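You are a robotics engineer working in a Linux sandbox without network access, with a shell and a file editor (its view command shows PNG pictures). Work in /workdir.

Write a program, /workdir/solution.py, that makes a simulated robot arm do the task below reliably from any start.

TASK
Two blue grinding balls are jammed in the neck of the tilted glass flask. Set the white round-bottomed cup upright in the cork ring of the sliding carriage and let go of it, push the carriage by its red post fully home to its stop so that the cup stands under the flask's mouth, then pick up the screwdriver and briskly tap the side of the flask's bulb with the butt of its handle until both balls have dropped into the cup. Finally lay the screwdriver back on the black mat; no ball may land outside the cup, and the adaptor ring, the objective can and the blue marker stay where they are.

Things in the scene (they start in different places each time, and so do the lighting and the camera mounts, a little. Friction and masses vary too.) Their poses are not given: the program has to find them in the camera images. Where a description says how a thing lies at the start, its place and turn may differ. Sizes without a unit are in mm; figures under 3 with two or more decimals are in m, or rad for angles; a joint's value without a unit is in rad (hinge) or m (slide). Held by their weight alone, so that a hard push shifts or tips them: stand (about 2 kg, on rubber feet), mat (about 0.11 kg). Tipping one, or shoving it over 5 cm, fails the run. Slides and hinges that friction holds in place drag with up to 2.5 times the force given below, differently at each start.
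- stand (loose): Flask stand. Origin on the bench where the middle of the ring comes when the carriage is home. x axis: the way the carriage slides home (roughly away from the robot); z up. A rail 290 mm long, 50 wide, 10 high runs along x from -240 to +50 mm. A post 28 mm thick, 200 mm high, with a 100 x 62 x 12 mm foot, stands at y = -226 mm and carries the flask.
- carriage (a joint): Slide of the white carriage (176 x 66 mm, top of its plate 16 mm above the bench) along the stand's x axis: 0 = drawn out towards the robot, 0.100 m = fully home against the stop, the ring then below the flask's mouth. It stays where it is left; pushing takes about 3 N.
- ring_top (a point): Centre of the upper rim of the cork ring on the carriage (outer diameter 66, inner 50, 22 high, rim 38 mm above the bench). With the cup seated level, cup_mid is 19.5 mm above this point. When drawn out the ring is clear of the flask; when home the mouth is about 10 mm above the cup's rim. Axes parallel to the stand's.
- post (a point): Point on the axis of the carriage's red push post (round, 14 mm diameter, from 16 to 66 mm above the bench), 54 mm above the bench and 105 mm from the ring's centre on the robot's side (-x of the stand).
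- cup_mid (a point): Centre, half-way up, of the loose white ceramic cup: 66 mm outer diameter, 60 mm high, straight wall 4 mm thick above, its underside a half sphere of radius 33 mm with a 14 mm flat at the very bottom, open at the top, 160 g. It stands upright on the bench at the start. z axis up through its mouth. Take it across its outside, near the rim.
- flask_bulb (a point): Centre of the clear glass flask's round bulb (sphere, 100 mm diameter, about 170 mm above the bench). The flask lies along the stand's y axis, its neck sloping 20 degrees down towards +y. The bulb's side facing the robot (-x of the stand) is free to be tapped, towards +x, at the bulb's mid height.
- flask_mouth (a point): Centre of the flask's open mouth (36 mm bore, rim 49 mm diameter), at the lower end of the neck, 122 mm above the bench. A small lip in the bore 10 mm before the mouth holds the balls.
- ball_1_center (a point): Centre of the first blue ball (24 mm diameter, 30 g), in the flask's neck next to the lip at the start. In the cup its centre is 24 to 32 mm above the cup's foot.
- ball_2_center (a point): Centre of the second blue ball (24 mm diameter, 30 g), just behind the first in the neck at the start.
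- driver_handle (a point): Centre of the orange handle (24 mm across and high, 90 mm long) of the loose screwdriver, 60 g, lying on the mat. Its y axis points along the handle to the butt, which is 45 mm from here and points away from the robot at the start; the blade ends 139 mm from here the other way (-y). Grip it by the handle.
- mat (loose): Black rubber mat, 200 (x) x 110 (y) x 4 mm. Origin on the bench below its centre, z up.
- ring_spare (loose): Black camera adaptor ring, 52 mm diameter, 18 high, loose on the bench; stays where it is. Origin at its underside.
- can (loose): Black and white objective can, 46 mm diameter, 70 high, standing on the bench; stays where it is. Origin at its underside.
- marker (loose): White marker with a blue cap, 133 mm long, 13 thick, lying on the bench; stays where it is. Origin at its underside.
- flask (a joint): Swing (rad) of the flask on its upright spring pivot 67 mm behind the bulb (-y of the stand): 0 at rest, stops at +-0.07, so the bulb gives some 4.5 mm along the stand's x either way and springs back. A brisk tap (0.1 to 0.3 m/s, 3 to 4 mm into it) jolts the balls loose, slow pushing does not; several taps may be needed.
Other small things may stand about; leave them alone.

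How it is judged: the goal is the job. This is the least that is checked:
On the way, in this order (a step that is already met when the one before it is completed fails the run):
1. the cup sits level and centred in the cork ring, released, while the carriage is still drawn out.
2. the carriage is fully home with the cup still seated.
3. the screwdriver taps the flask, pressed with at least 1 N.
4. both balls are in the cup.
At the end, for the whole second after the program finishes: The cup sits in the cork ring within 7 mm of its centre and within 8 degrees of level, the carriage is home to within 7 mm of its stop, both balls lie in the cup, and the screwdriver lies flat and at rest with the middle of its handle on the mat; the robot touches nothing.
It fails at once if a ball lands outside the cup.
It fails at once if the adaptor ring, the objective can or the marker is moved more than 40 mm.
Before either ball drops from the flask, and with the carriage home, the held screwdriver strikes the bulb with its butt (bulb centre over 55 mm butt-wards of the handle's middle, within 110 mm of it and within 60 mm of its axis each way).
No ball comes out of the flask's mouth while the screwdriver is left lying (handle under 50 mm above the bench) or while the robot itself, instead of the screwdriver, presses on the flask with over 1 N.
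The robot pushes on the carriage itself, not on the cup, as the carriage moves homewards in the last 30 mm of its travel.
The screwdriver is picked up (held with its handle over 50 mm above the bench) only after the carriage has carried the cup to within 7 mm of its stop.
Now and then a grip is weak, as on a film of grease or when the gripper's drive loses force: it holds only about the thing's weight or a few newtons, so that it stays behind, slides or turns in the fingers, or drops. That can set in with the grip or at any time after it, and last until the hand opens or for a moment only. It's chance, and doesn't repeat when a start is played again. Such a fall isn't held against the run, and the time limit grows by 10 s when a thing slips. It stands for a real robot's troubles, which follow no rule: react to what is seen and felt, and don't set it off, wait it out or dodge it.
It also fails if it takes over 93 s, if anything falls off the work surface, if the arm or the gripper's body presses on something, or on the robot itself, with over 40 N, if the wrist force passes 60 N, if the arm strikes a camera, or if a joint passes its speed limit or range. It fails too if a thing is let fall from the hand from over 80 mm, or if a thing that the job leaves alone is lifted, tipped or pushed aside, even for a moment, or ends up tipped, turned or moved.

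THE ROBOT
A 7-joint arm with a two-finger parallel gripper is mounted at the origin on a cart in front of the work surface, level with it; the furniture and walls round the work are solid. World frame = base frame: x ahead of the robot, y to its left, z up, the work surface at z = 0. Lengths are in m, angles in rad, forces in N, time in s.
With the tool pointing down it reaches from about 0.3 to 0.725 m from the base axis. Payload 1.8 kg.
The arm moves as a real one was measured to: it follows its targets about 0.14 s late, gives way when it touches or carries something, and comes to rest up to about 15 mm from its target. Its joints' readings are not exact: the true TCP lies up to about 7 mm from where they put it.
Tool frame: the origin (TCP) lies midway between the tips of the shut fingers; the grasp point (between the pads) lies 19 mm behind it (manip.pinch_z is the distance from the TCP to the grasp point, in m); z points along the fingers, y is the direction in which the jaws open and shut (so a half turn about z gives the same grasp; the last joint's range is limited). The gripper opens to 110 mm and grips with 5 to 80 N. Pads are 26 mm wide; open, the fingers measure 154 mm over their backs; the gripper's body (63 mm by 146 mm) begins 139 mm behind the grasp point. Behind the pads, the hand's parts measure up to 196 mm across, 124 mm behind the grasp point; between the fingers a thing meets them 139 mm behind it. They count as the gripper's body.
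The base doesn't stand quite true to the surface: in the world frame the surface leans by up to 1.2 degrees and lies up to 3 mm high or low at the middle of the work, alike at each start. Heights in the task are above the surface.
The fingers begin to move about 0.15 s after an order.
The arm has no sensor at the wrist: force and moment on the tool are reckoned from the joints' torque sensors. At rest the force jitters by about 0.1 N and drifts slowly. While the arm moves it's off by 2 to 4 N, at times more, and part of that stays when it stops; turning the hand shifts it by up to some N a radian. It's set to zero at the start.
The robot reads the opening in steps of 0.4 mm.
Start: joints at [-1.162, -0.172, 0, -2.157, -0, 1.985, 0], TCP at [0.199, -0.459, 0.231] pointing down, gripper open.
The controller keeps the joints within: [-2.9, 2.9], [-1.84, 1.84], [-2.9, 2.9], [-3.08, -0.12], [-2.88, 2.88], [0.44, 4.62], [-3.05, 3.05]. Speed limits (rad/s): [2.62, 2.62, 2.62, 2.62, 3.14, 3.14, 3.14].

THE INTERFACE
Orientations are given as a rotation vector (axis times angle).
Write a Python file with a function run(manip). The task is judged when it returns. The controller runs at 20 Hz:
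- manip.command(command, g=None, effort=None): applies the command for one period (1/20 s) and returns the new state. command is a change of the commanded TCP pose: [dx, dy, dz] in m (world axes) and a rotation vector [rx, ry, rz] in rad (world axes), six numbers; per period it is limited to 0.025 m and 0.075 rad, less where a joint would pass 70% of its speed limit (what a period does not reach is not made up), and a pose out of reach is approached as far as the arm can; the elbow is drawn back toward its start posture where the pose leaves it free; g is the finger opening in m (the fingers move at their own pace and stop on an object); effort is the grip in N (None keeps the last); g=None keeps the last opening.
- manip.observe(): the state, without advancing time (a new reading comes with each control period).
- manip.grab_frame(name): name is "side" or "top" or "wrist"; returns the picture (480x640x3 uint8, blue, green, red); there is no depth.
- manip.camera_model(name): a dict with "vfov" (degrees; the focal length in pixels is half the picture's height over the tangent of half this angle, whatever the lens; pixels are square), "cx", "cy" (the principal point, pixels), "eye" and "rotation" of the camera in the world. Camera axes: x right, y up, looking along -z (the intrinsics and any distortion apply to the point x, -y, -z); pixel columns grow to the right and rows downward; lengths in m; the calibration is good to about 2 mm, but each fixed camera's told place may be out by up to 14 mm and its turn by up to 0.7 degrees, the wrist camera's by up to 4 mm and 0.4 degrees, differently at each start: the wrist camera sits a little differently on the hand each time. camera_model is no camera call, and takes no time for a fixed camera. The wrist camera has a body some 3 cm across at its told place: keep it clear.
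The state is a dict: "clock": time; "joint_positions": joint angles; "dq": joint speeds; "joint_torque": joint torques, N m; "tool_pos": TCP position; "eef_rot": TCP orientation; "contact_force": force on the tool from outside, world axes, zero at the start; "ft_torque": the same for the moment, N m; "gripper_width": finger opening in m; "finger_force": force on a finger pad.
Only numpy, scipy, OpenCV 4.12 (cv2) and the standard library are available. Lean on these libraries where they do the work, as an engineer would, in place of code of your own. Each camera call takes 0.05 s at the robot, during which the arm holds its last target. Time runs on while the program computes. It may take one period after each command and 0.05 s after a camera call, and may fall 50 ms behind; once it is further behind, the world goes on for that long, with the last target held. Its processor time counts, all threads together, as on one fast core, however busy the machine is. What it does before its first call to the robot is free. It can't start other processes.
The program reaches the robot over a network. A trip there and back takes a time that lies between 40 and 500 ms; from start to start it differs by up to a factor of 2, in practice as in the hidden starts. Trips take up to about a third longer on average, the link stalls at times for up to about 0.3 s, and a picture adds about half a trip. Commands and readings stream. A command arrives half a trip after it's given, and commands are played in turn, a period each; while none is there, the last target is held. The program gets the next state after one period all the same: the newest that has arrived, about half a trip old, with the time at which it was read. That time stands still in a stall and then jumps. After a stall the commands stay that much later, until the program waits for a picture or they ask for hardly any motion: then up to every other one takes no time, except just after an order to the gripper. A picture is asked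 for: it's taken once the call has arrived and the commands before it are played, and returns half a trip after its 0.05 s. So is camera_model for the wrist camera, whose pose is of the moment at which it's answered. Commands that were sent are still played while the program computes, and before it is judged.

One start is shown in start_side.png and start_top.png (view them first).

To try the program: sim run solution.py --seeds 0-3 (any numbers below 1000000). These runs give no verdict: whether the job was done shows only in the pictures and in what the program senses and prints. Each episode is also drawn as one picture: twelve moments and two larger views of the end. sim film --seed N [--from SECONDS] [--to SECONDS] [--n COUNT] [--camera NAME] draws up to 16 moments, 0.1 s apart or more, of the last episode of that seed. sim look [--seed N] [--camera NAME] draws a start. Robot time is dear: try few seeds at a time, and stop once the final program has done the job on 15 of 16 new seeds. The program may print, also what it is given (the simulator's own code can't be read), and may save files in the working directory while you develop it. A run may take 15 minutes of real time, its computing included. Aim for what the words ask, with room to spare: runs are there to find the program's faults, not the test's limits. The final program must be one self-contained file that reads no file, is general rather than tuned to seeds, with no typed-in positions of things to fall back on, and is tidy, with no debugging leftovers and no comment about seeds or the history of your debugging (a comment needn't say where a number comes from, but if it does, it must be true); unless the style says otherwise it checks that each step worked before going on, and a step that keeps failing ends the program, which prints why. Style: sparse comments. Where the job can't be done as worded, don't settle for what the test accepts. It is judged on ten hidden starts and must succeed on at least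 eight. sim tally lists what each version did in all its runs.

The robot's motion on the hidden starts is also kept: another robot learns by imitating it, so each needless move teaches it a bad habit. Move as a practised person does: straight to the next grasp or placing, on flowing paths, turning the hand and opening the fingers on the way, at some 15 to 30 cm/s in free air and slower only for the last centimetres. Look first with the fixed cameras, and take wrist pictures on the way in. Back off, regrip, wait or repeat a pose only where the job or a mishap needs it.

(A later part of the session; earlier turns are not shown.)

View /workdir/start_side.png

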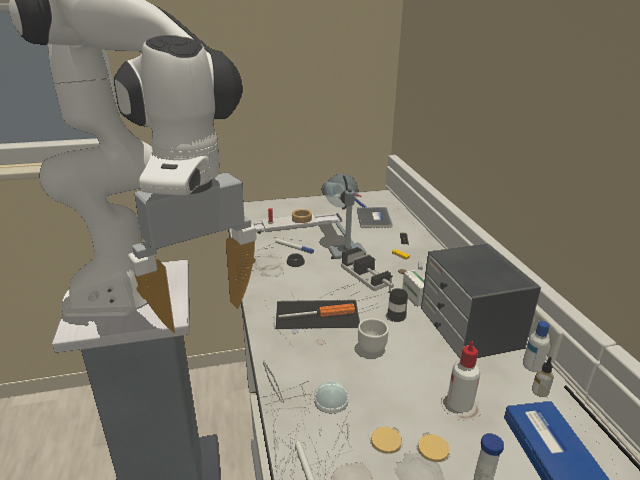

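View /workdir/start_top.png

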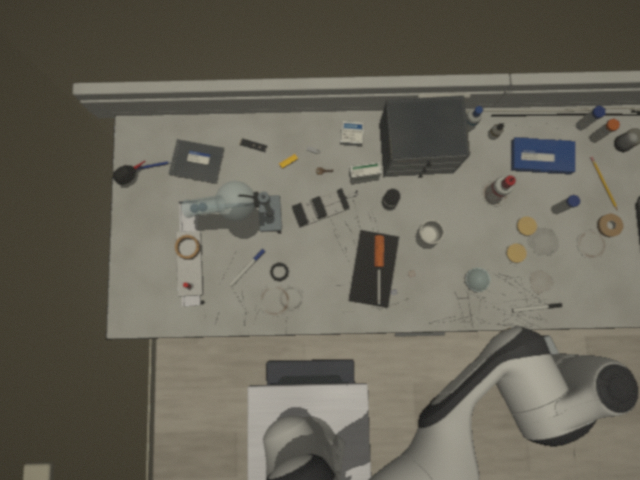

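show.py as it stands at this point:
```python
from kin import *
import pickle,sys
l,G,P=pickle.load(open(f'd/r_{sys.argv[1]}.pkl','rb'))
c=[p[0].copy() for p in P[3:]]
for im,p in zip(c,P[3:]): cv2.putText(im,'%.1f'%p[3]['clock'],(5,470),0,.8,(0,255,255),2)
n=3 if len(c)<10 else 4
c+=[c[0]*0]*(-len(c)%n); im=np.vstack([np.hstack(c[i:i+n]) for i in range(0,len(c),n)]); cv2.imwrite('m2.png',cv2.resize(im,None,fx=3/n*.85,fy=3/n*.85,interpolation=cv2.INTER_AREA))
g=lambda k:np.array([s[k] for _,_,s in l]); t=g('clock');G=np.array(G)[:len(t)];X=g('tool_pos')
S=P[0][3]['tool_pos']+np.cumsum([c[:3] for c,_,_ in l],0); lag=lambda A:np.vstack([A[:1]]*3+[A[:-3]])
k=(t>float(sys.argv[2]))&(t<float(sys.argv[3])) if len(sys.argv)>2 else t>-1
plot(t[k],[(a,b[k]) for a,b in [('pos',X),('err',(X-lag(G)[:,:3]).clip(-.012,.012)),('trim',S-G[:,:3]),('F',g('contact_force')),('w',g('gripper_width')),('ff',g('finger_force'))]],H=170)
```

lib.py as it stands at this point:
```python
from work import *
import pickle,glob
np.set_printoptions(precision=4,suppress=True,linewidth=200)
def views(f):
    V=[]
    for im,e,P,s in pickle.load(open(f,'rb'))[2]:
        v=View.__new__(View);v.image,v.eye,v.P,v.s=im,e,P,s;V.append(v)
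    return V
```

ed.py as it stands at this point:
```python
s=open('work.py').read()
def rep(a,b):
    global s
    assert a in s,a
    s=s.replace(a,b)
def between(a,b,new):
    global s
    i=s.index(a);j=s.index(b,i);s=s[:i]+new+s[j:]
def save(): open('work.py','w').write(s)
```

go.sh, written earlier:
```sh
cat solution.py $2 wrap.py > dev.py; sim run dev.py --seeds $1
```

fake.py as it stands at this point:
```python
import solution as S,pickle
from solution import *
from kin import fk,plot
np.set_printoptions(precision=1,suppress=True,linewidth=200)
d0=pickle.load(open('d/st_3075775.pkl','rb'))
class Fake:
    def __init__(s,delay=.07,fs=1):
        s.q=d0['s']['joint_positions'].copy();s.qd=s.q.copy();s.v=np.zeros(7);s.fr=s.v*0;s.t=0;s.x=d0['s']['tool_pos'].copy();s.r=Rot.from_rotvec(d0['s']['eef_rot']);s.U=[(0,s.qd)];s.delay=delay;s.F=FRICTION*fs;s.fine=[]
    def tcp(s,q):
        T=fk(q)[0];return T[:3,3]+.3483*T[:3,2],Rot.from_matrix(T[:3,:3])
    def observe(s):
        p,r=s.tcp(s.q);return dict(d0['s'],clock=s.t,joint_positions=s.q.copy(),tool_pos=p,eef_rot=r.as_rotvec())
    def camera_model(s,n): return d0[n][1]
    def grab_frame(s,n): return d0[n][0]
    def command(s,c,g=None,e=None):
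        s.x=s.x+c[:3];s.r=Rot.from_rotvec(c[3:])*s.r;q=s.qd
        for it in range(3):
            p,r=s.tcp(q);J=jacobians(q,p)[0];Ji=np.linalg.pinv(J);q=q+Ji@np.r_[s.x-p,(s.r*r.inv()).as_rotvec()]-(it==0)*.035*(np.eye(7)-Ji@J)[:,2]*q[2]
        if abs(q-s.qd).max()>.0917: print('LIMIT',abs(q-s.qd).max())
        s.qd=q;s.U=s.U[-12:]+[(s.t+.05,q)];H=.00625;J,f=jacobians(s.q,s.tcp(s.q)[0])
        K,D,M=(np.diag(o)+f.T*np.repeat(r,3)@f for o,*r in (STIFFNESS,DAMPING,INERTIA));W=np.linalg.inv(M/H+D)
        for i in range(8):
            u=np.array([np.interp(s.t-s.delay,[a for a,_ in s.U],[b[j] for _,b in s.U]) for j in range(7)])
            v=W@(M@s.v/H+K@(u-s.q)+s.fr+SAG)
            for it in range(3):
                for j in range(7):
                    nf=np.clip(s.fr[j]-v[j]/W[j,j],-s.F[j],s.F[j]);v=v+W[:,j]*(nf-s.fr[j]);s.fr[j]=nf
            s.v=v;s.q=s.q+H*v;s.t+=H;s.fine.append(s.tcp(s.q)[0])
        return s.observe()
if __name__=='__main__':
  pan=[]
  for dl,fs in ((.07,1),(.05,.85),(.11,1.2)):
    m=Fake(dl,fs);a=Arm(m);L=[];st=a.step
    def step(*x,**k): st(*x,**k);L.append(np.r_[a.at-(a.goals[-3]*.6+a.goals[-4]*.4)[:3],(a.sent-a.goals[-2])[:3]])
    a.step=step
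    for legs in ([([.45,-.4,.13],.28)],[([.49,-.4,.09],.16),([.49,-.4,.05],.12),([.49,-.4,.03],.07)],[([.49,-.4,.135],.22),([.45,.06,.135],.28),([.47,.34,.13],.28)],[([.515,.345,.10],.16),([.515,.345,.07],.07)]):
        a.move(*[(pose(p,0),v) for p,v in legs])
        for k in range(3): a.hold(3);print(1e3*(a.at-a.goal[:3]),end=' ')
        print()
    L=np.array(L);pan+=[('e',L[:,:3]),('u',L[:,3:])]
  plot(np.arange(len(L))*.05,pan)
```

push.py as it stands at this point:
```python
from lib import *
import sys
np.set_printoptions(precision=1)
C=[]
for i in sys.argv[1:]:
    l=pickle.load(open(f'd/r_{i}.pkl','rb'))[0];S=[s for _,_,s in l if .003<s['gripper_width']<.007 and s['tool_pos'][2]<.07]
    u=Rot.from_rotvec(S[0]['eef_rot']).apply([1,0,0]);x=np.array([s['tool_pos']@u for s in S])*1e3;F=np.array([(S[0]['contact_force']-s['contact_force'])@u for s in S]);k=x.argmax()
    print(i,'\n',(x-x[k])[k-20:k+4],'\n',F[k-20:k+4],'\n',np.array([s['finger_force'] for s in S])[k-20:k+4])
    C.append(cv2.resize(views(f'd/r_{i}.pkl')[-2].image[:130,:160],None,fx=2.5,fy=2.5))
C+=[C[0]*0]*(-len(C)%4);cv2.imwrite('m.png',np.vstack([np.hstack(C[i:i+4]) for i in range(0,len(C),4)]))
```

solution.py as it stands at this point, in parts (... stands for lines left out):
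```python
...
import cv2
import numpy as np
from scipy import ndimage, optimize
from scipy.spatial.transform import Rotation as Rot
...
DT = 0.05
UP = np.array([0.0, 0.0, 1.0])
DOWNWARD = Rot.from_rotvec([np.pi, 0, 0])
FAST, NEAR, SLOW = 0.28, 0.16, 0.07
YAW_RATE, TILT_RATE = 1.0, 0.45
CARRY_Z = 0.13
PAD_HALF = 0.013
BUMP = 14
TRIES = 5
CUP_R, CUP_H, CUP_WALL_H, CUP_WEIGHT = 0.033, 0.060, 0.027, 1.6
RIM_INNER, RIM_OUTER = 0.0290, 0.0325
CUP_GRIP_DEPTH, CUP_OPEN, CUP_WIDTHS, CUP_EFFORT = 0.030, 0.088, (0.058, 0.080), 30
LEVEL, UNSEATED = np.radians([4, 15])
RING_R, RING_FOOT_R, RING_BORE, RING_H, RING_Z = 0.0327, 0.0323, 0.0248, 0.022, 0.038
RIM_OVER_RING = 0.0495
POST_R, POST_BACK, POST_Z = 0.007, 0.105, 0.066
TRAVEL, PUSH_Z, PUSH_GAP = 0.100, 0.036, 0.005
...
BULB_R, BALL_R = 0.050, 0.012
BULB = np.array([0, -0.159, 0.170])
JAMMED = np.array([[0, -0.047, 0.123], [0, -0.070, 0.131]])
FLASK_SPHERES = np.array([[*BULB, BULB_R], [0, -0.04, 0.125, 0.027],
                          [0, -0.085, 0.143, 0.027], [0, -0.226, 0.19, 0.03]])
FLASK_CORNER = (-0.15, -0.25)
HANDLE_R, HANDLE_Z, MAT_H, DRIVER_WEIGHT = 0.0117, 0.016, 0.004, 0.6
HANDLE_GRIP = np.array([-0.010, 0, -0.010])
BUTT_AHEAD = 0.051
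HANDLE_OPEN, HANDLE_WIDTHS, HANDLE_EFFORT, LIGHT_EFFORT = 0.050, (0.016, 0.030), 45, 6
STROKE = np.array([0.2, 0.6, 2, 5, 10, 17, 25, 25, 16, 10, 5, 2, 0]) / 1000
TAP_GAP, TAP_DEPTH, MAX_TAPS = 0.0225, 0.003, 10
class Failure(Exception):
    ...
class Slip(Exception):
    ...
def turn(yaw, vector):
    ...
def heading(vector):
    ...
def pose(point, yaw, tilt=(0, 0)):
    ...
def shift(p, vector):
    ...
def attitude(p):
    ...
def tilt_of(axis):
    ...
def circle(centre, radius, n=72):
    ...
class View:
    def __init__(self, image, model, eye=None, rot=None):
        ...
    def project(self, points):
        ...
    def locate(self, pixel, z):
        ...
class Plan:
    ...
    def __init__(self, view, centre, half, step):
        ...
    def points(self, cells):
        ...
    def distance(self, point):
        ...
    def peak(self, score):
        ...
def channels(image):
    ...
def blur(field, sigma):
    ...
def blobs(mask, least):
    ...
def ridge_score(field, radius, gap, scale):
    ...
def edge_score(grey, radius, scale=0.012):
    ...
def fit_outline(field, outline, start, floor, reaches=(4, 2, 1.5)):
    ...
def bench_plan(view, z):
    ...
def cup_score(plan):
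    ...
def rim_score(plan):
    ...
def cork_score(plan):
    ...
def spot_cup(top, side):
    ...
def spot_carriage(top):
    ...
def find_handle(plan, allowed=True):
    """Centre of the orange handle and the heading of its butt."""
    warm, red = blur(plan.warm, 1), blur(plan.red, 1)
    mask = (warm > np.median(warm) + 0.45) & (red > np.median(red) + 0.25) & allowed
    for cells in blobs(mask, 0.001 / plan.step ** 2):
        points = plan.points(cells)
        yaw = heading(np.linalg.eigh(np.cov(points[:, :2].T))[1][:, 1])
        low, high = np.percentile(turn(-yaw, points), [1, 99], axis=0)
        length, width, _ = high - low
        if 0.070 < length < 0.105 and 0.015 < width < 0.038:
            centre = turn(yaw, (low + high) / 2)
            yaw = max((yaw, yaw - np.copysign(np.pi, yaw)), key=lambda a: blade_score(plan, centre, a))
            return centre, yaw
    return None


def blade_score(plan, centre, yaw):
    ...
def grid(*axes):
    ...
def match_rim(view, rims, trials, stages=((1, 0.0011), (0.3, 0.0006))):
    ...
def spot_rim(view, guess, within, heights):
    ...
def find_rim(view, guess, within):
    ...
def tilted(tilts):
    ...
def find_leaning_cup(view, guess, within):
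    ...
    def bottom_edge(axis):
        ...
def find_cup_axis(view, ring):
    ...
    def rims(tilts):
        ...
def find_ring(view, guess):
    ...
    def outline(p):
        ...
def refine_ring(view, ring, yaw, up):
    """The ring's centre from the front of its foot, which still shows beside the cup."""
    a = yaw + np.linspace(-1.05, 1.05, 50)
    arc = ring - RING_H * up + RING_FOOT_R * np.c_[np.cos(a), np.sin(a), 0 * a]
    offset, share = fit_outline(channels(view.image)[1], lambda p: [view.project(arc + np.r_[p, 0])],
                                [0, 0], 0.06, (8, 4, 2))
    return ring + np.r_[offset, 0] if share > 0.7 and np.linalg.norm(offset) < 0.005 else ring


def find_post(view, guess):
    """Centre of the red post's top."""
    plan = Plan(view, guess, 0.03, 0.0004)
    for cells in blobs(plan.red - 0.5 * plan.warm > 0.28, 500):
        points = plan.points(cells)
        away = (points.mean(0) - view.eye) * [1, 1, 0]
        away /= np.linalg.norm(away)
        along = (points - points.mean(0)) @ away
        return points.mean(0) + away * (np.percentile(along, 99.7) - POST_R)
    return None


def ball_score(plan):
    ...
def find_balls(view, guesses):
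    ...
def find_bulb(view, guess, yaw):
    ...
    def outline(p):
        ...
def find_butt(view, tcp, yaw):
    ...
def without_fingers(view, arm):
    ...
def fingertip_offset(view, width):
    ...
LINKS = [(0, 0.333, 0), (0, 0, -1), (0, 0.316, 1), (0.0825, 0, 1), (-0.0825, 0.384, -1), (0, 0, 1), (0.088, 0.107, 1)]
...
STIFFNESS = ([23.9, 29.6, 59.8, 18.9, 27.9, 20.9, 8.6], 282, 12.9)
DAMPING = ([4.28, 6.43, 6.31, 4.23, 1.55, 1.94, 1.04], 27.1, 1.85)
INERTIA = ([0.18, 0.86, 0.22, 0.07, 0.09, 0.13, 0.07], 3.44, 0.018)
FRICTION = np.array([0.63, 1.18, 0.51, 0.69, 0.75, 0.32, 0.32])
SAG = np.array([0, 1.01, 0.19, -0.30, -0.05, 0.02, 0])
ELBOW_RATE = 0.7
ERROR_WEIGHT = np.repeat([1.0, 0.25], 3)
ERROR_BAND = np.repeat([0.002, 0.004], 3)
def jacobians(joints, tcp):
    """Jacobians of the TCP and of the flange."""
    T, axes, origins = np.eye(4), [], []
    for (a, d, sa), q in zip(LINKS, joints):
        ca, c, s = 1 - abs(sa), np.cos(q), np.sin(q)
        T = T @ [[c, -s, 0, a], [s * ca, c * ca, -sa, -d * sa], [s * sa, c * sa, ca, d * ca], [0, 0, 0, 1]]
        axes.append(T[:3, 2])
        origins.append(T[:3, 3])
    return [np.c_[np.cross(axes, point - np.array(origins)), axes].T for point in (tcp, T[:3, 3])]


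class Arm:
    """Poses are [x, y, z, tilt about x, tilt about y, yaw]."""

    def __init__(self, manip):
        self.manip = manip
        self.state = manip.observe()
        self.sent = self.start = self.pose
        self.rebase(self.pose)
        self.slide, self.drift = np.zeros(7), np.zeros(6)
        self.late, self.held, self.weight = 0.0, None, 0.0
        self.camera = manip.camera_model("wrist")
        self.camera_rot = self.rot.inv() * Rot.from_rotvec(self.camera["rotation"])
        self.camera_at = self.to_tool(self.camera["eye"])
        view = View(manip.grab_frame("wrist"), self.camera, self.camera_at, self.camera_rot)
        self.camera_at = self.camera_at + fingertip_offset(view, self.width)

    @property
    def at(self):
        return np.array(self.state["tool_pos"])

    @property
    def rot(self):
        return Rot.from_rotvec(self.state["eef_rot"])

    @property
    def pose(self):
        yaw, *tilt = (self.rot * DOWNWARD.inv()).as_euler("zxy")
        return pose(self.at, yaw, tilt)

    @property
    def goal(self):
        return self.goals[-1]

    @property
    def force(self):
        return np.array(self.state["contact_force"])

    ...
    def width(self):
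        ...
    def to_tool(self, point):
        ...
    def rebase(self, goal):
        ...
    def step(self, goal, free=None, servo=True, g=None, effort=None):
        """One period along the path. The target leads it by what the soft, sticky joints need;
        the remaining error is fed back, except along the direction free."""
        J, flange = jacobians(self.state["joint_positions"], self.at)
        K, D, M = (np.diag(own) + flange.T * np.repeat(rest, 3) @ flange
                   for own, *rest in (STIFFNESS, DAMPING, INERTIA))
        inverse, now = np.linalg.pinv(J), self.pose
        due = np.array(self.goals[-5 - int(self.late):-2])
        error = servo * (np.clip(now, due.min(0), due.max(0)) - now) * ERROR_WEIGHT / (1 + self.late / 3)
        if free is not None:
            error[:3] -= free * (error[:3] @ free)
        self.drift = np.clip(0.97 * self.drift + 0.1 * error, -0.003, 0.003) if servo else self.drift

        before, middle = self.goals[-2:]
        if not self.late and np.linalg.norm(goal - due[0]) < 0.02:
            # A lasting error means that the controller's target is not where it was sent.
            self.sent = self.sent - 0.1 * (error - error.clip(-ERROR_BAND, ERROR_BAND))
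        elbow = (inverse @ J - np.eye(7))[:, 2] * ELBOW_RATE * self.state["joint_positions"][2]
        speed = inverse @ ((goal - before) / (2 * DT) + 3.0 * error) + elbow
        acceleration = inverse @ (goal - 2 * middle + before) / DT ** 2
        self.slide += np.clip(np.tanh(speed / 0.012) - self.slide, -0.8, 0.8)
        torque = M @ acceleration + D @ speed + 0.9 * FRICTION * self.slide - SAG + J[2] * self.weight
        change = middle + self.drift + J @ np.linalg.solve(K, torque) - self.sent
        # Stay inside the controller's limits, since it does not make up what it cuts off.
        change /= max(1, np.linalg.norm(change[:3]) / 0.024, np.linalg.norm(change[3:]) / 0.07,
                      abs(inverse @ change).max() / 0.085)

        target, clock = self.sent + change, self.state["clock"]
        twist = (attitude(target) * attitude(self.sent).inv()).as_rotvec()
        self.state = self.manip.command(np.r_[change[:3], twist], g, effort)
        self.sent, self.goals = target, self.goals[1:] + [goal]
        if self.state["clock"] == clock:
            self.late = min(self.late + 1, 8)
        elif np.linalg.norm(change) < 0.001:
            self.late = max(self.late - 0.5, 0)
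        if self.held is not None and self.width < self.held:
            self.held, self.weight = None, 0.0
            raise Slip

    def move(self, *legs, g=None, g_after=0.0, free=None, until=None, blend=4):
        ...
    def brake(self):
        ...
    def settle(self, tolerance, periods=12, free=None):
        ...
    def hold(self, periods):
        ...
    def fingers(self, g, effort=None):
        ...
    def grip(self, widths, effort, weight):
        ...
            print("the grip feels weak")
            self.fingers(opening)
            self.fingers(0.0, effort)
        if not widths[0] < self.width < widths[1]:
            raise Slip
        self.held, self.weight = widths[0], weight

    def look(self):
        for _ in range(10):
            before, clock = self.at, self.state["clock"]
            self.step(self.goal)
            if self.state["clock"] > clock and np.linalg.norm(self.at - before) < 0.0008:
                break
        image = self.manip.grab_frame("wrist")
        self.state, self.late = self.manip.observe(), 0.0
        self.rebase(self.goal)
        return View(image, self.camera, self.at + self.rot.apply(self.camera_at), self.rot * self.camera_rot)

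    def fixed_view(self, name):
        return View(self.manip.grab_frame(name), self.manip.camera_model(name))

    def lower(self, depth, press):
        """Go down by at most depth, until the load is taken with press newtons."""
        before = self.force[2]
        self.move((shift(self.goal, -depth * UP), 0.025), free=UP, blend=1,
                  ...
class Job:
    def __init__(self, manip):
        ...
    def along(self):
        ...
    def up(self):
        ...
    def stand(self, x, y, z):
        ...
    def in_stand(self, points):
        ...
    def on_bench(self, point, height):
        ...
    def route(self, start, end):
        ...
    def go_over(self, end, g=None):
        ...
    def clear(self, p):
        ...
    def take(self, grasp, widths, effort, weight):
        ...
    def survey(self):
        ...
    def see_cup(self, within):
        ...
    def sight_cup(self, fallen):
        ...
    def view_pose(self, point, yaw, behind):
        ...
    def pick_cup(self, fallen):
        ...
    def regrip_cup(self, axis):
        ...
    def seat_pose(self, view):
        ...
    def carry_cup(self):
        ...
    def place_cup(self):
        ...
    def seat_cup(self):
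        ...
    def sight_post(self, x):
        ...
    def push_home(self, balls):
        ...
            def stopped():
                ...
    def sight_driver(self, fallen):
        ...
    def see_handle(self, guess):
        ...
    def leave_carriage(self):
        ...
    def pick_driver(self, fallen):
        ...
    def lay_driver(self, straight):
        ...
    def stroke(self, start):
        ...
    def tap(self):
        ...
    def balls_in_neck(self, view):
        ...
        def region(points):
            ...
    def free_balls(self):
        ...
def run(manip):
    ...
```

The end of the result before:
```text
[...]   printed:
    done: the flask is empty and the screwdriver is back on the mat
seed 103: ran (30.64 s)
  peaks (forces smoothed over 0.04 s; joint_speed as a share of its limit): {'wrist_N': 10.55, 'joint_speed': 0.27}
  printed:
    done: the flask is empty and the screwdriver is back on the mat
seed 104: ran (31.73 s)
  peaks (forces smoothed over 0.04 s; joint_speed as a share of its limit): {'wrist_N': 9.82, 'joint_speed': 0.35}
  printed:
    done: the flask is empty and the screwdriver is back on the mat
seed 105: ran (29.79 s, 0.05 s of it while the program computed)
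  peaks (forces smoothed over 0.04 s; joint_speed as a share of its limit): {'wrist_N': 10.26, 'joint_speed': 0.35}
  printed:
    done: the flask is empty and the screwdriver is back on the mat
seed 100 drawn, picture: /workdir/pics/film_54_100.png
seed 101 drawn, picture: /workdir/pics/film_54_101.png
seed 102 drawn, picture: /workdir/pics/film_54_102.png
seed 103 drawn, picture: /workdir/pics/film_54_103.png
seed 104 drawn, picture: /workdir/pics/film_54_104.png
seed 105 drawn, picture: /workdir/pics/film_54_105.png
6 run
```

```bash
cd /workdir; sim film --seed 100 --from 18 --to 29 --n 16 --camera wrist | tee o.txt; cp $(grep -o '/workdir.*png' o.txt) m.png; sim run solution.py --seeds 106-110
```

View /workdir/m.png

```text
picture: /workdir/pics/part_0_100.png
seed 106: ran (33.69 s, 0.05 s of it while the program computed)
  peaks (forces smoothed over 0.04 s; joint_speed as a share of its limit): {'wrist_N': 3.98, 'joint_speed': 0.24}
  printed:
    the cup does not sit level in the ring
    the cup does not sit level in the ring
    the cup does not sit level in the ring
    the cup does not sit level in the ring
    the cup does not sit level in the ring
    stopped: the cup could not be seated
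seed 107: ran (30.87 s)
  peaks (forces smoothed over 0.04 s; joint_speed as a share of its limit): {'wrist_N': 9.2, 'joint_speed': 0.35}
  printed:
    done: the flask is empty and the screwdriver is back on the mat
seed 108: ran (30.82 s, 0.05 s of it while the program computed)
  peaks (forces smoothed over 0.04 s; joint_speed as a share of its limit): {'wrist_N': 6.95, 'joint_speed': 0.4}
  printed:
    done: the flask is empty and the screwdriver is back on the mat
seed 109: ran (29.12 s)
  peaks (forces smoothed over 0.04 s; joint_speed as a share of its limit): {'wrist_N': 6.62, 'joint_speed': 0.28}
  printed:
    done: the flask is empty and the screwdriver is back on the mat
seed 110: ran (32.15 s)
  peaks (forces smoothed over 0.04 s; joint_speed as a share of its limit): {'wrist_N': 11.51, 'joint_speed': 0.3}
  printed:
    done: the flask is empty and the screwdriver is back on the mat
seed 106 drawn, picture: /workdir/pics/film_59_106.png
seed 107 drawn, picture: /workdir/pics/film_59_107.png
seed 108 drawn, picture: /workdir/pics/film_59_108.png
seed 109 drawn, picture: /workdir/pics/film_59_109.png
seed 110 drawn, picture: /workdir/pics/film_59_110.png
5 run
```

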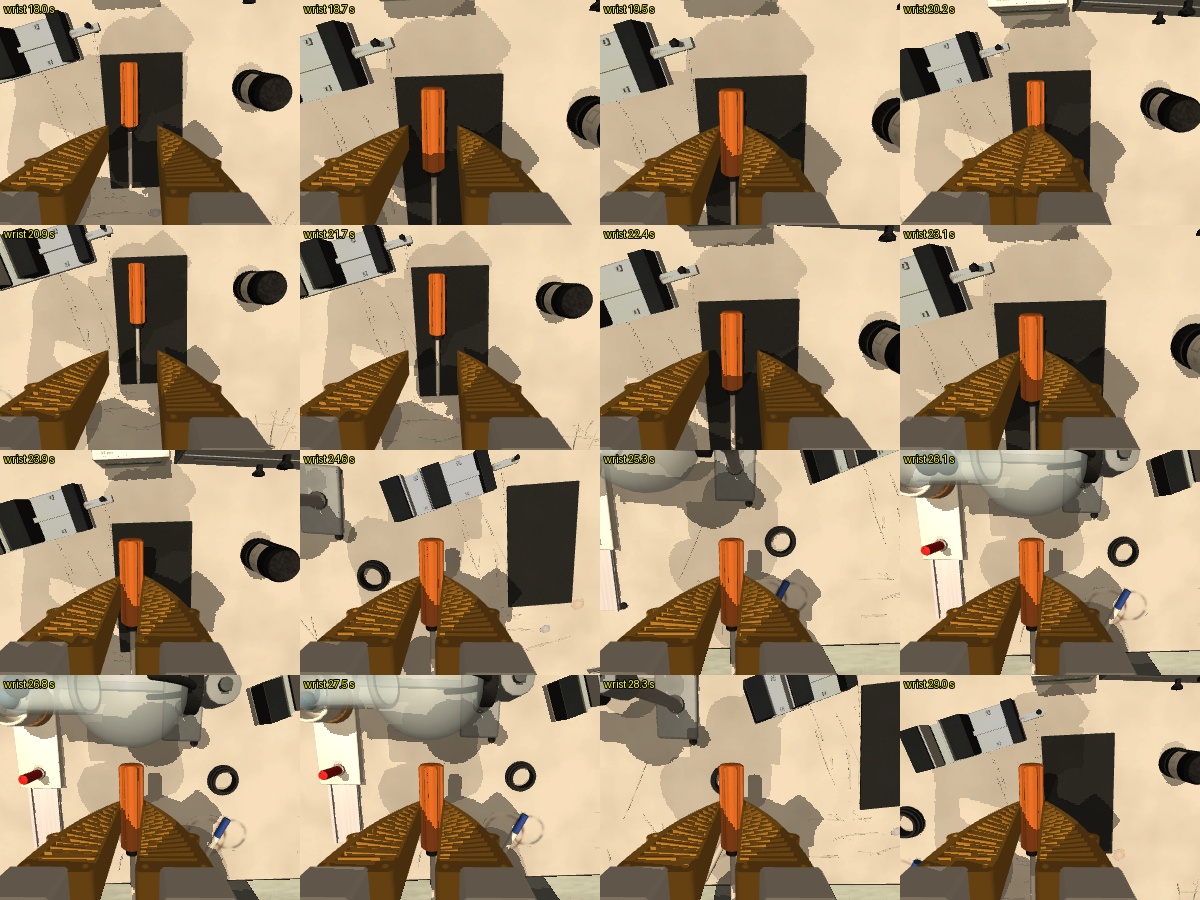

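```bash
cd /workdir; sh go.sh 106 | tee o.txt; python3 show.py $(grep -o "id [0-9]*" o.txt | cut -c4-)
```

View /workdir/m2.png

```text
seed 106: ran (34.79 s, 0.1 s of it while the program computed)
  peaks (forces smoothed over 0.04 s; joint_speed as a share of its limit): {'wrist_N': 3.98, 'joint_speed': 0.24}
  printed:
      rim score 1.39
    cup [ 0.4963 -0.3064  0.064 ] [0. 0. 1.]
      rim score 1.27
      held [-0.0009 -0.0005  0.0266]
      ring offset [0.0004 0.0068] 1.0
      rim score 1.18
      held [-0.0009 -0.0004  0.0259]
    seat [0.5286 0.3003 0.0525] [-0.0004  0.0046 -0.003   0.004  -0.0028 -0.0005]
      ring offset [-0.0009  0.0086] 0.98
      rim score 0.54
    axis [-0.1274  0.3693  0.9206] 23.758749738145426
    the cup does not sit level in the ring
      ring offset [-0.0001  0.0082] 1.0
      rim score 0.89
      held [0.   0.   0.03]
    seat [0.5286 0.3003 0.0525] [ 0.0012  0.0023 -0.0034  0.0035 -0.0056 -0.0029]
      ring offset [-0.0007  0.0085] 0.98
      rim score 0.77
    axis [0.0147 0.205  0.9786] 12.82303564297364
    the cup does not sit level in the ring
      ring offset [-0.0001  0.0097] 1.0
      rim score 0.9
      held [0.   0.   0.03]
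    seat [0.5286 0.3003 0.0525] [ 0.0008  0.0023 -0.0005  0.0071 -0.0033 -0.0011]
      ring offset [-0.0004  0.0084] 1.0
      rim score 0.52
    axis [-0.04    0.1601  0.9863] 10.449192609192453
    the cup does not sit level in the ring
      ring offset [-0.0016  0.0102] 0.88
      rim score 1.2
      held [-0.0026 -0.0002  0.0307]
    seat [0.5286 0.3003 0.0525] [ 0.0011  0.0003 -0.0003 -0.002  -0.0046 -0.0015]
      ring offset [-0.0003  0.0082] 0.98
      rim score 0.5
    axis [-0.1313  0.393   0.9101] 25.21371070281549
    the cup does not sit level in the ring
      ring offset [-0.0003  0.0085] 0.96
      rim score 1.16
      held [-0.0022 -0.0014  0.0319]
    seat [0.5286 0.3003 0.0525] [ 0.0003  0.0034 -0.0011  0.0013 -0.0074 -0.0012]
      ring offset [-0.0015  0.0099] 0.92
      rim score 0.65
    axis [-0.0446  0.3109  0.9494] 19.1952632705915
    the cup does not sit level in the ring
    stopped: the cup could not be seated
    id 2664581
seed 106 drawn, picture: /workdir/pics/film_60_106.png
1 run
```

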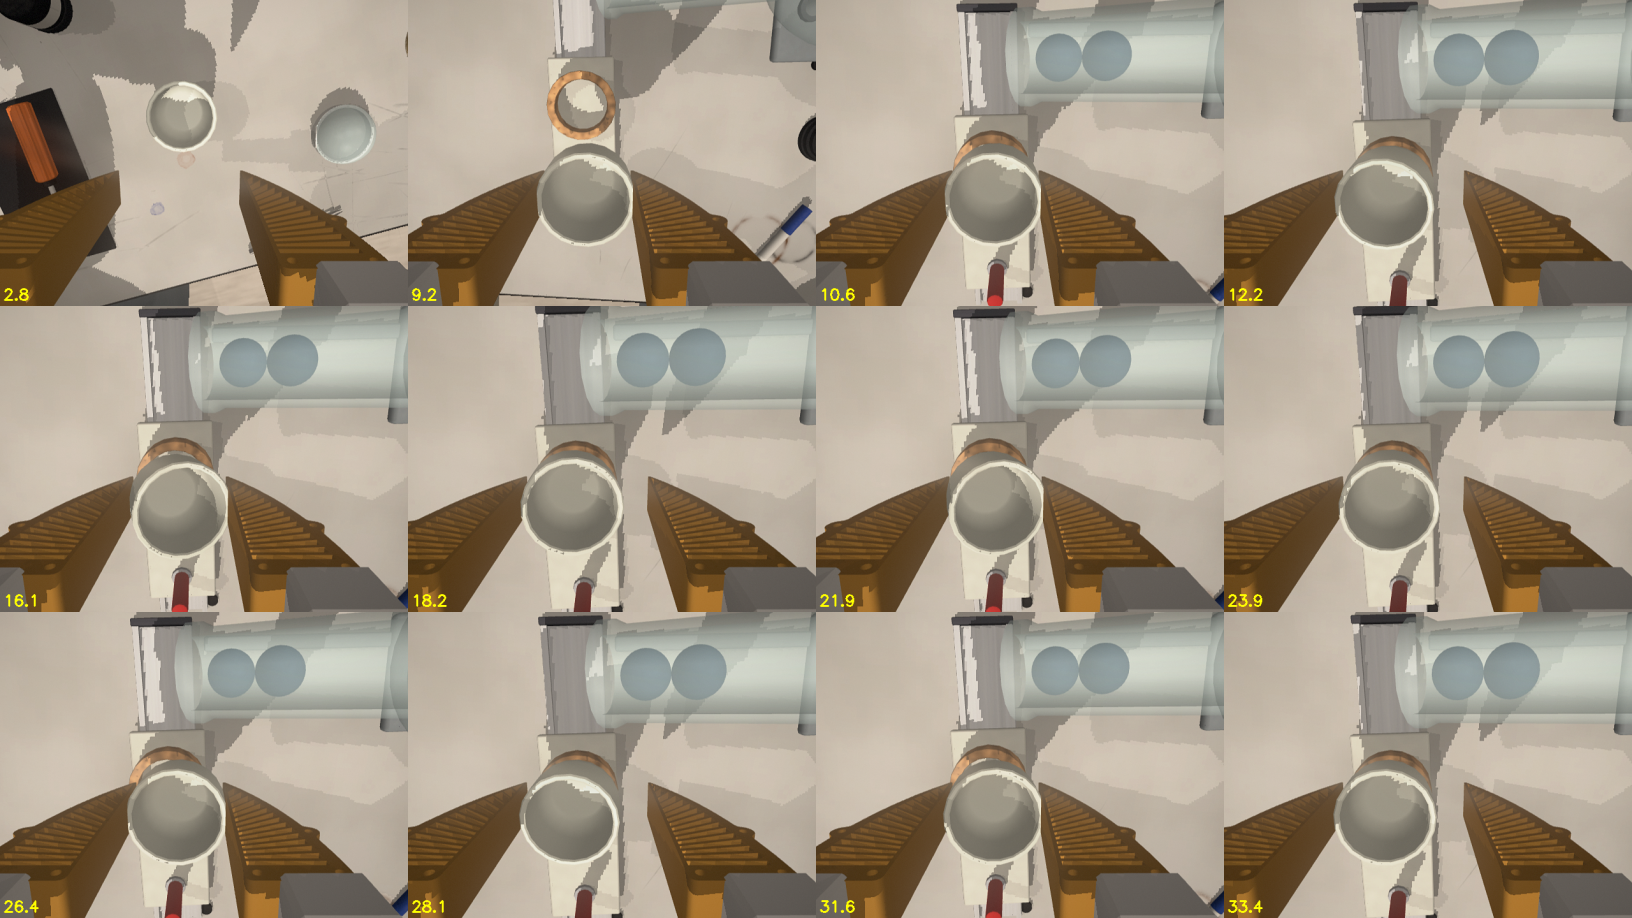

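```bash
cd /workdir; python3 - <<'E'
from lib import *
f='d/r_2664581.pkl';V=views(f);l,G,_=pickle.load(open(f,'rb'))
print([ (v.s['clock']) for v in V[:7]])
for (c,g,s),gg in zip(l,G):
    if 8<s['clock']<10.9: print(s['clock'],s['tool_pos'],gg[:3],s['joint_positions'])
for k in (4,5): print(V[k].s['clock'],V[k].s['tool_pos'],V[k].eye)
r=find_ring(V[4],np.array([.52,.3,.038]));print(r);im=V[4].image.copy()
for q in V[4].project(circle(r,.033)): cv2.circle(im,tuple(np.rint(q).astype(int)),1,(255,0,0))
cv2.imwrite('m2.png',im)
E
```

View /workdir/m2.png

```text
[0.1917, 0.35, 0.5, 2.7667, 9.175, 10.5833, 12.15]
8.0167 [0.4819 0.1714 0.1391] [0.481  0.2618 0.1254] [-0.0611 -0.0724  0.3988 -2.2919  0.037   2.2461  0.3092]
8.0667 [0.4834 0.1849 0.1374] [0.4807 0.2727 0.1253] [-0.0423 -0.0503  0.4045 -2.2724  0.0264  2.2462  0.3309]
8.1167 [0.4849 0.1976 0.135 ] [0.4804 0.281  0.1252] [-0.0231 -0.0264  0.4093 -2.2521  0.0115  2.2461  0.3545]
8.1667 [0.4862 0.2104 0.1323] [0.4803 0.2866 0.1251] [-0.0034 -0.0014  0.4132 -2.2313 -0.0026  2.2461  0.3777]
8.2167 [0.4872 0.2238 0.1294] [0.4802 0.2896 0.125 ] [ 0.0167  0.0241  0.4163 -2.21   -0.0149  2.2461  0.3995]
8.2667 [0.4879 0.2376 0.1264] [0.4802 0.2909 0.125 ] [ 0.0374  0.05    0.4187 -2.1879 -0.0259  2.2461  0.4204]
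8.3167 [0.4887 0.2516 0.1237] [0.4802 0.2911 0.125 ] [ 0.0587  0.0758  0.4204 -2.1652 -0.0361  2.2461  0.4404]
8.3667 [0.4891 0.2656 0.1213] [0.4802 0.2911 0.125 ] [ 0.0801  0.1005  0.4213 -2.1424 -0.0453  2.2455  0.4593]
8.4167 [0.489  0.2786 0.1194] [0.4802 0.2911 0.125 ] [ 0.1008  0.1228  0.4214 -2.1207 -0.0531  2.2435  0.4761]
8.4667 [0.4884 0.2899 0.1179] [0.4802 0.2911 0.125 ] [ 0.1189  0.1414  0.4213 -2.1017 -0.0593  2.2403  0.4904]
8.5167 [0.4873 0.2988 0.1171] [0.4802 0.2911 0.125 ] [ 0.1338  0.155   0.4213 -2.0866 -0.0635  2.2362  0.5016]
8.5667 [0.4857 0.3051 0.117 ] [0.4802 0.2911 0.125 ] [ 0.146   0.1632  0.42   -2.0761 -0.0653  2.2307  0.5094]
8.6167 [0.4837 0.3086 0.1174] [0.4802 0.2911 0.125 ] [ 0.1563  0.1664  0.417  -2.0697 -0.0654  2.2237  0.514 ]
8.6667 [0.4821 0.31   0.1181] [0.4802 0.2911 0.125 ] [ 0.165   0.1665  0.4124 -2.0662 -0.0654  2.2169  0.5165]
8.7167 [0.4812 0.3106 0.1187] [0.4802 0.2911 0.125 ] [ 0.1725  0.1665  0.4071 -2.0635 -0.0654  2.212   0.5181]
8.7667 [0.4807 0.3109 0.119 ] [0.4802 0.2911 0.125 ] [ 0.1795  0.1663  0.4014 -2.062  -0.0654  2.2093  0.5193]
9.225 [0.476  0.2807 0.1362] [0.4803 0.2911 0.125 ] [ 0.2065  0.0757  0.3354 -2.1243 -0.0407  2.1954  0.4771]
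9.275 [0.476  0.278  0.1373] [0.4809 0.2913 0.1248] [ 0.2065  0.0692  0.3314 -2.1293 -0.0396  2.1954  0.4736]
9.325 [0.4761 0.2772 0.1376] [0.4825 0.2915 0.1243] [ 0.2076  0.0674  0.3292 -2.1307 -0.0396  2.1956  0.4734]
9.375 [0.4764 0.2789 0.1366] [0.4853 0.292  0.1235] [ 0.2115  0.0703  0.3274 -2.1303 -0.0396  2.1998  0.4735]
9.425 [0.4771 0.2827 0.1345] [0.4895 0.2928 0.1222] [ 0.2185  0.0788  0.3247 -2.126  -0.0398  2.2055  0.4769]
9.475 [0.4789 0.2878 0.1314] [0.495  0.2938 0.1206] [ 0.228   0.0944  0.321  -2.1154 -0.0423  2.2105  0.4835]
9.525 [0.482  0.2937 0.1275] [0.5014 0.295  0.1187] [ 0.2385  0.1164  0.3163 -2.0984 -0.0464  2.2145  0.4905]
9.575 [0.4865 0.2997 0.1231] [0.5082 0.2962 0.1166] [ 0.2488  0.1433  0.3104 -2.076  -0.0513  2.2169  0.4963]
9.625 [0.4922 0.3049 0.1185] [0.5146 0.2973 0.1143] [ 0.2582  0.1726  0.3034 -2.0498 -0.0561  2.2173  0.4995]
9.675 [0.499  0.3088 0.1141] [0.5201 0.2983 0.1118] [ 0.2658  0.2017  0.2954 -2.0227 -0.0606  2.2173  0.4999]
9.725 [0.5064 0.3109 0.1102] [0.5244 0.2991 0.1088] [ 0.2713  0.2279  0.2871 -1.9972 -0.0653  2.2172  0.4999]
9.775 [0.5134 0.3111 0.1069] [0.5272 0.2996 0.1053] [ 0.2748  0.2496  0.2789 -1.9758 -0.0703  2.2168  0.4993]
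9.825 [0.5194 0.3096 0.104 ] [0.5287 0.2999 0.1015] [ 0.2768  0.2659  0.2709 -1.9602 -0.0744  2.2168  0.496 ]
9.875 [0.5237 0.3068 0.1014] [0.5294 0.3    0.0975] [ 0.278   0.2767  0.263  -1.951  -0.0774  2.2171  0.4918]
9.925 [0.5267 0.3035 0.0991] [0.5295 0.3    0.0935] [ 0.2792  0.2827  0.2555 -1.9481 -0.0794  2.2194  0.4877]
9.975 [0.5284 0.3006 0.0971] [0.5295 0.3    0.0902] [ 0.2808  0.286   0.2486 -1.9482 -0.08    2.2222  0.4843]
10.025 [0.5295 0.2987 0.0952] [0.5295 0.3    0.0876] [ 0.283   0.2883  0.2428 -1.9493 -0.08    2.2257  0.4821]
10.075 [0.53   0.2979 0.0933] [0.5295 0.3    0.0858] [ 0.2862  0.29    0.2379 -1.9522 -0.08    2.2313  0.4817]
10.125 [0.5299 0.2979 0.0913] [0.5295 0.3    0.0849] [ 0.2906  0.2915  0.2335 -1.9556 -0.08    2.2375  0.4817]
10.175 [0.5294 0.2985 0.0893] [0.5295 0.3    0.0845] [ 0.296   0.2932  0.2292 -1.9585 -0.08    2.243   0.4817]
10.225 [0.5287 0.2996 0.0876] [0.5295 0.3    0.0844] [ 0.3017  0.2952  0.2255 -1.9603 -0.08    2.247   0.4817]
10.275 [0.5281 0.3009 0.0864] [0.5295 0.3    0.0844] [ 0.307   0.2971  0.2225 -1.9607 -0.08    2.2492  0.4817]
10.325 [0.5275 0.302  0.0856] [0.5295 0.3    0.0844] [ 0.3118  0.2984  0.2199 -1.9607 -0.08    2.2504  0.4817]
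10.375 [0.527  0.3026 0.0852] [0.5295 0.3    0.0844] [ 0.3159  0.2989  0.2172 -1.9607 -0.08    2.2504  0.4817]
10.425 [0.5268 0.3029 0.0851] [0.5295 0.3    0.0844] [ 0.3195  0.2989  0.2143 -1.9607 -0.08    2.2504  0.4817]
10.6333 [0.5279 0.3005 0.0846] [0.5295 0.3    0.0841] [ 0.3292  0.2989  0.2008 -1.9607 -0.0789  2.2504  0.4817]
10.6833 [0.5283 0.2999 0.0846] [0.5295 0.3    0.083 ] [ 0.3298  0.2989  0.1992 -1.9607 -0.0789  2.2504  0.4817]
10.7333 [0.5285 0.2995 0.0845] [0.5295 0.3    0.0815] [ 0.3304  0.299   0.1978 -1.9607 -0.0785  2.2506  0.4817]
10.7833 [0.5288 0.2995 0.084 ] [0.5295 0.3    0.0804] [ 0.3319  0.2999  0.1959 -1.9607 -0.0778  2.2522  0.4817]
10.8333 [0.5293 0.2998 0.0829] [0.5295 0.2999 0.0801] [ 0.3342  0.3021  0.1934 -1.9607 -0.0773  2.2556  0.4817]
10.8833 [0.5297 0.3002 0.0815] [0.5295 0.2999 0.0798] [ 0.3371  0.3048  0.1906 -1.9607 -0.0769  2.2591  0.4817]
9.175 [0.4758 0.2846 0.1346] [0.5527 0.2752 0.3561]
10.5833 [0.5275 0.3012 0.0847] [0.605  0.2912 0.3061]
[0.5286 0.3003 0.0525]
```

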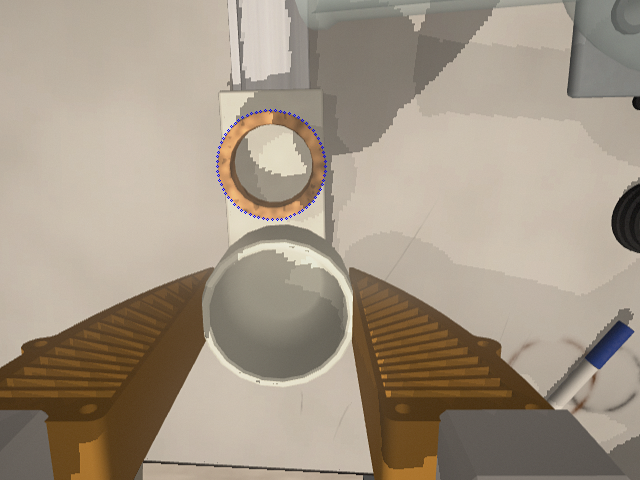

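```bash
cd /workdir; python3 - <<'E'
from lib import *
l,G,_=pickle.load(open('d/r_2664581.pkl','rb'));t=np.array([s['clock'] for _,_,s in l]);d=np.diff(t)
print([(float(a),round(float(b),3)) for a,b in zip(t,d) if abs(b-.05)>.012 and a<13],[s['clock'] for _,g,s in l if g is not None][:3])
sp=[]
for f in glob.glob('d/r_*'):
    for v in views(f)[3:]: sp.append(np.linalg.norm(jacobians(v.s['joint_positions'],v.s['tool_pos'])[0][:3]@v.s['dq']))
print(np.percentile(sp,[25,50,75,90,95,98,100]))
from ed import *
rep("        self.late, self.held, self.weight = 0.0, None, 0.0\n","        self.late, self.overdue = 0, 0.0\n        self.held, self.weight = None, 0.0\n")
between('        if self.state["clock"] == clock:',"        if self.held is not None",'''        # After a stall of the link the commands stay late, at worst until the next picture.
        self.overdue = max(0.0, self.overdue + DT - (self.state["clock"] - clock))
        self.late = min(max(self.late, int(self.overdue / DT + 0.4)), 9)
''')
rep("int(self.late)","self.late")
between("        self.drift = np.clip(0.97","        elbow =",'''        if np.linalg.norm(goal - self.goals[-8]) < 0.02:
            # A lasting error means that the controller's target is not where it was sent.
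            self.sent = self.sent - 0.1 * (error - error.clip(-ERROR_BAND, ERROR_BAND)).clip(-0.004, 0.004)
        error /= max(1, np.linalg.norm(error[:3]) / 0.004)
        if servo:
            self.drift = np.clip(0.97 * self.drift + 0.1 * error, -0.003, 0.003)

        before, middle = self.goals[-2:]
''')
between("    def look(self):","        return View(image, self.camera, self.at",'''    def look(self):
        """A wrist picture, taken once the hand is still enough for its pose to be known."""
        for _ in range(3):
            for k in range(15):
                self.step(self.goal)
                if k >= self.late and self.speed < 0.014:
                    break
            image = self.manip.grab_frame("wrist")
            self.state, self.late, self.overdue = self.manip.observe(), 0, 0.0
            self.rebase(self.goal)
            if self.speed < 0.025:
                break
''')
rep('''    @property
    def force(''','''    @property
    def speed(self):
        return np.linalg.norm(jacobians(self.state["joint_positions"], self.at)[0][:3] @ self.state["dq"])

    @property
    def force(''')
rep("[0, 0], 0.06, (8, 4, 2))","[0, 0], 0.06, (10, 6, 3, 2))");rep("np.linalg.norm(offset) < 0.005","np.linalg.norm(offset) < 0.014")
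save()
E
grep -v "# DBG" work.py > solution.py; sed -i 's/((.07,1),(.05,.85),(.11,1.2))/((.07,1),(.13,1),(.33,1))/' fake.py; python3 fake.py
```

```text
[(0.8, 0.008), (0.8083, 0.0), (0.8083, 0.0), (0.8083, 0.192), (2.45, 0.367), (3.4167, 0.025), (3.4417, 0.0), (3.4417, 0.0), (3.4417, 0.0), (3.4417, 0.0), (3.4417, 0.275), (8.7667, 0.458), (10.425, 0.208), (11.9833, 0.175), (12.1583, 0.0), (12.1583, 0.142)] [0.6, 4.7167, 11.4833]
[0.0028 0.0054 0.0102 0.0187 0.0259 0.0351 0.0987]
[-0.5  1.4  0.2] [-0.8  1.   0.1] [-1.2  0.1  0.3] 
[0.4 0.6 0.7] [0.1 0.3 0.6] [-0.2  0.   0.5] 
[-0.2  0.2 -1.2] [ 0.3 -0.8 -2. ] [ 0.5 -1.3 -2.1] 
[ 0.1 -0.4  1.1] [ 0.4 -1.3  0.5] [-0.1 -1.   0. ] 
[-1.   1.6  0. ] [-0.7  1.7 -0. ] [-0.7  0.6  0.6] 
[0.6 0.7 0.5] [0.3 0.3 0.4] [-0.1 -0.1  0.3] 
[-0.4  0.5 -0.9] [ 0.5 -0.2 -1.4] [ 0.9 -1.2 -2.1] 
[0.2 0.1 0.4] [ 0.6 -1.  -0.1] [ 0.4 -1.3 -0.7] 
[-11.7  -0.4   4.1] [ 1.5  2.6 -2.2] [ 3.7  2.7 -3.3] 
[2.8 1.1 0. ] [ 2.7  1.2 -3.2] [ 2.   0.7 -3.8] 
[ -4.4 -12.7   2.5] [-4.   3.6  1. ] [-2.2  4.9  0.2] 
[ 3.1 -0.2  0.6] [ 2.1  0.1 -3.5] [ 1.7 -0.2 -4.9]
```

```bash
cd /workdir; sh go.sh 106 | grep -v "rim score"; sim run solution.py --seeds 200-207 | grep -v drawn
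```

```text
seed 106: ran (17.43 s)
  peaks (forces smoothed over 0.04 s; joint_speed as a share of its limit): {'wrist_N': 7.78, 'joint_speed': 0.23}
  printed:
    cup [ 0.4962 -0.3062  0.063 ] [0. 0. 1.]
      held [-0.0005 -0.0004  0.0251]
      ring offset [-0.0002  0.0001] 0.94
      held [-0.0005 -0.0003  0.0252]
    seat [0.528  0.3084 0.0487] [ 0.0001 -0.0001 -0.0006 -0.0016 -0.0011 -0.0037]
      ring offset [-0.0002  0.0006] 0.92
    axis [-0.0373 -0.0644  0.9972] 3.6597926667405423
      ball score 0.18
    stopped: the wrist camera does not see the red post
    id 2664581
seed 106 drawn, picture: /workdir/pics/film_61_106.png
1 run
seed 200: ran (30.73 s, 0.05 s of it while the program computed)
  peaks (forces smoothed over 0.04 s; joint_speed as a share of its limit): {'wrist_N': 11.33, 'joint_speed': 0.32}
  printed:
    done: the flask is empty and the screwdriver is back on the mat
seed 201: ran (30.07 s, 0.05 s of it while the program computed)
  peaks (forces smoothed over 0.04 s; joint_speed as a share of its limit): {'wrist_N': 8.67, 'joint_speed': 0.29}
  printed:
    done: the flask is empty and the screwdriver is back on the mat
seed 202: ran (28.96 s, 0.05 s of it while the program computed)
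  peaks (forces smoothed over 0.04 s; joint_speed as a share of its limit): {'wrist_N': 7.97, 'joint_speed': 0.28}
  printed:
    done: the flask is empty and the screwdriver is back on the mat
seed 203: ran (33.95 s, 0.05 s of it while the program computed)
  peaks (forces smoothed over 0.04 s; joint_speed as a share of its limit): {'wrist_N': 9.13, 'joint_speed': 0.35}
  printed:
    the screwdriver slipped from the fingers
    done: the flask is empty and the screwdriver is back on the mat
seed 204: ran (30.31 s, 0.05 s of it while the program computed)
  peaks (forces smoothed over 0.04 s; joint_speed as a share of its limit): {'wrist_N': 5.74, 'joint_speed': 0.34}
  printed:
    done: the flask is empty and the screwdriver is back on the mat
seed 205: ran (30.97 s, 0.05 s of it while the program computed)
  peaks (forces smoothed over 0.04 s; joint_speed as a share of its limit): {'wrist_N': 8.71, 'joint_speed': 0.29}
  printed:
    done: the flask is empty and the screwdriver is back on the mat
seed 206: ran (29.59 s)
  peaks (forces smoothed over 0.04 s; joint_speed as a share of its limit): {'wrist_N': 9.96, 'joint_speed': 0.34}
  printed:
    done: the flask is empty and the screwdriver is back on the mat
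seed 207: ran (30.74 s, 0.05 s of it while the program computed)
  peaks (forces smoothed over 0.04 s; joint_speed as a share of its limit): {'wrist_N': 8.88, 'joint_speed': 0.27}
  printed:
    done: the flask is empty and the screwdriver is back on the mat
8 run
```

```bash
cd /workdir; python3 - <<'E'
from ed import *
rep("    for cells in blobs(plan.red - 0.5 * plan.warm > 0.28, 500):\n","""    # The brown fingers and the cork have half as much red over green as over blue.
    red = blur(plan.red - 0.5 * plan.warm, 1.5)
    red -= np.median(red)
    for cells in blobs(red > max(0.5 * np.percentile(red, 98), 0.06), 500):
""")
rep("    mask = (warm > np.median(warm) + 0.45) & (red > np.median(red) + 0.25) & allowed\n    for cells in blobs(mask, 0.001 / plan.step ** 2):",
"    warm, red = warm - np.median(warm), red - np.median(red)\n    masks = ((warm > 0.45 * level) & (red > 0.25 * level) & allowed for level in (1, 0.7, 0.45))\n    for cells in (cells for mask in masks for cells in blobs(mask, 0.001 / plan.step ** 2)):")
rep("0.070 < length","0.078 < length")
save()
E
grep -v "# DBG" work.py > solution.py; cat > stress.py <<'E'
from lib import *
from solution import *
import types,copy
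rng=np.random.default_rng(0)
def deg(v,m):
    w=View.__new__(View);w.__dict__=dict(v.__dict__);im=v.image.astype(np.float32)
    if m==1: im=im*.7+60
    if m==2: im=im*[.75,.95,1.05]
    if m==3: im=im*[1.1,.95,.8]*.85+25
    if m==4: im=im*.5+rng.normal(0,3,im.shape)
    if m==5: im=blur(im,1.2)*.85+30
    w.image=im.clip(0,255).astype(np.uint8);return w
R={}
for i in (2968188,2768580,2808183,2913531,2748190,2785170,2697160,2664581):
    V0=views(f'd/r_{i}.pkl');base=None
    for m in range(6):
        V=[deg(v,m) for v in V0];at=lambda k:V[k].s['tool_pos'];rot=lambda k:Rot.from_rotvec(V[k].s['eef_rot']);u=rot(6).apply([1,0,0]);yaw=heading(u);o={}
        o['rim']=find_rim(V[3],at(3)+rot(3).apply([.04,0,.07]),.07);o['ring']=find_ring(V[4],np.r_[(at(4)+.045*u)[:2],.038])
        ring=(base or o)['ring'];o['ref']=refine_ring(V[5],ring,yaw,UP);o['held']=find_rim(V[5],at(5)+.024*UP,.02)
        a=find_cup_axis(V[6],(base or o)['ref']);o['axis']=None if a is None else a*.057
        o['balls']=find_balls(V[6],[ring+turn(yaw,b+[.1,0,-RING_Z]) for b in JAMMED]);o['post']=find_post(V[7],ring-.105*u+.028*UP)
        if len(V)>11:
            o['post2']=find_post(V[8],at(8)+.02*u+.03*UP);u=rot(8).apply([1,0,0]);yaw=heading(u)
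            a=find_cup_axis(V[8],(base or o)['post2']+.105*u-.028*UP);o['axis2']=None if a is None else a*.057
            V[9].image=without_fingers(V[9],types.SimpleNamespace(at=at(9),rot=rot(9),width=.05));h=find_handle(Plan(V[9],at(9)+[.055,0,-.114],.17,.001));o['handle']=h and h[0]
            o['butt']=find_butt(V[10],at(10),yaw);o['bulb']=find_bulb(V[10],at(10)+.1235*u+.01*UP,yaw)
            J=Job.__new__(Job);J.ring=(base or o)['ref'];J.yaw=yaw;J.travel=((base or o)['balls']-J.ring)@u;J.blue=None
            try: o['neck']=np.array([J.balls_in_neck(V[10])-1.,J.balls_in_neck(V[11])])
            except Failure: o['neck']=None
        base=base or o
        for k in o: R.setdefault(k,{}).setdefault(m,[]).append(np.nan if o[k] is None or base[k] is None else 1e3*np.linalg.norm(o[k]-base[k]))
for k in R: print(k.ljust(7),*['%5.1f/%d'%(np.nanmax(x+[0]),np.isnan(x).sum()) for x in R[k].values()])
E
python3 stress.py
```

```text
rim       0.0/0   0.9/0   0.6/0   1.0/0   1.0/0   2.0/0
ring      0.0/0   0.8/0   0.2/0   0.3/0   0.6/0   1.8/0
ref       0.0/0   1.9/0   0.2/0   0.1/0   1.6/0   1.9/0
held      0.0/0   0.9/0   0.2/0   0.5/0   1.4/0   1.6/0
axis      0.0/0   0.2/0   0.1/0   0.1/0   0.4/0   0.8/0
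balls     0.0/0   1.0/0   1.0/0   1.4/0   1.0/0   1.0/0
post      0.0/0   0.2/0   0.0/0   0.1/0   0.2/0   0.2/0
post2     0.0/0   0.3/0   0.1/0   0.2/0   0.1/0   0.1/0
axis2     0.0/0   0.4/0   0.1/0   0.3/0   0.3/0   0.4/0
handle    0.0/0   0.5/0   0.1/0   0.4/0   0.2/0   0.2/0
butt      0.0/0   1.2/0   0.1/0   0.9/0   1.4/0   3.4/0
bulb      0.0/0   0.2/1   0.1/0   0.1/1   0.1/2   0.3/1
neck      0.0/0   0.0/0   0.0/0   0.0/0   0.0/0   0.0/0
```

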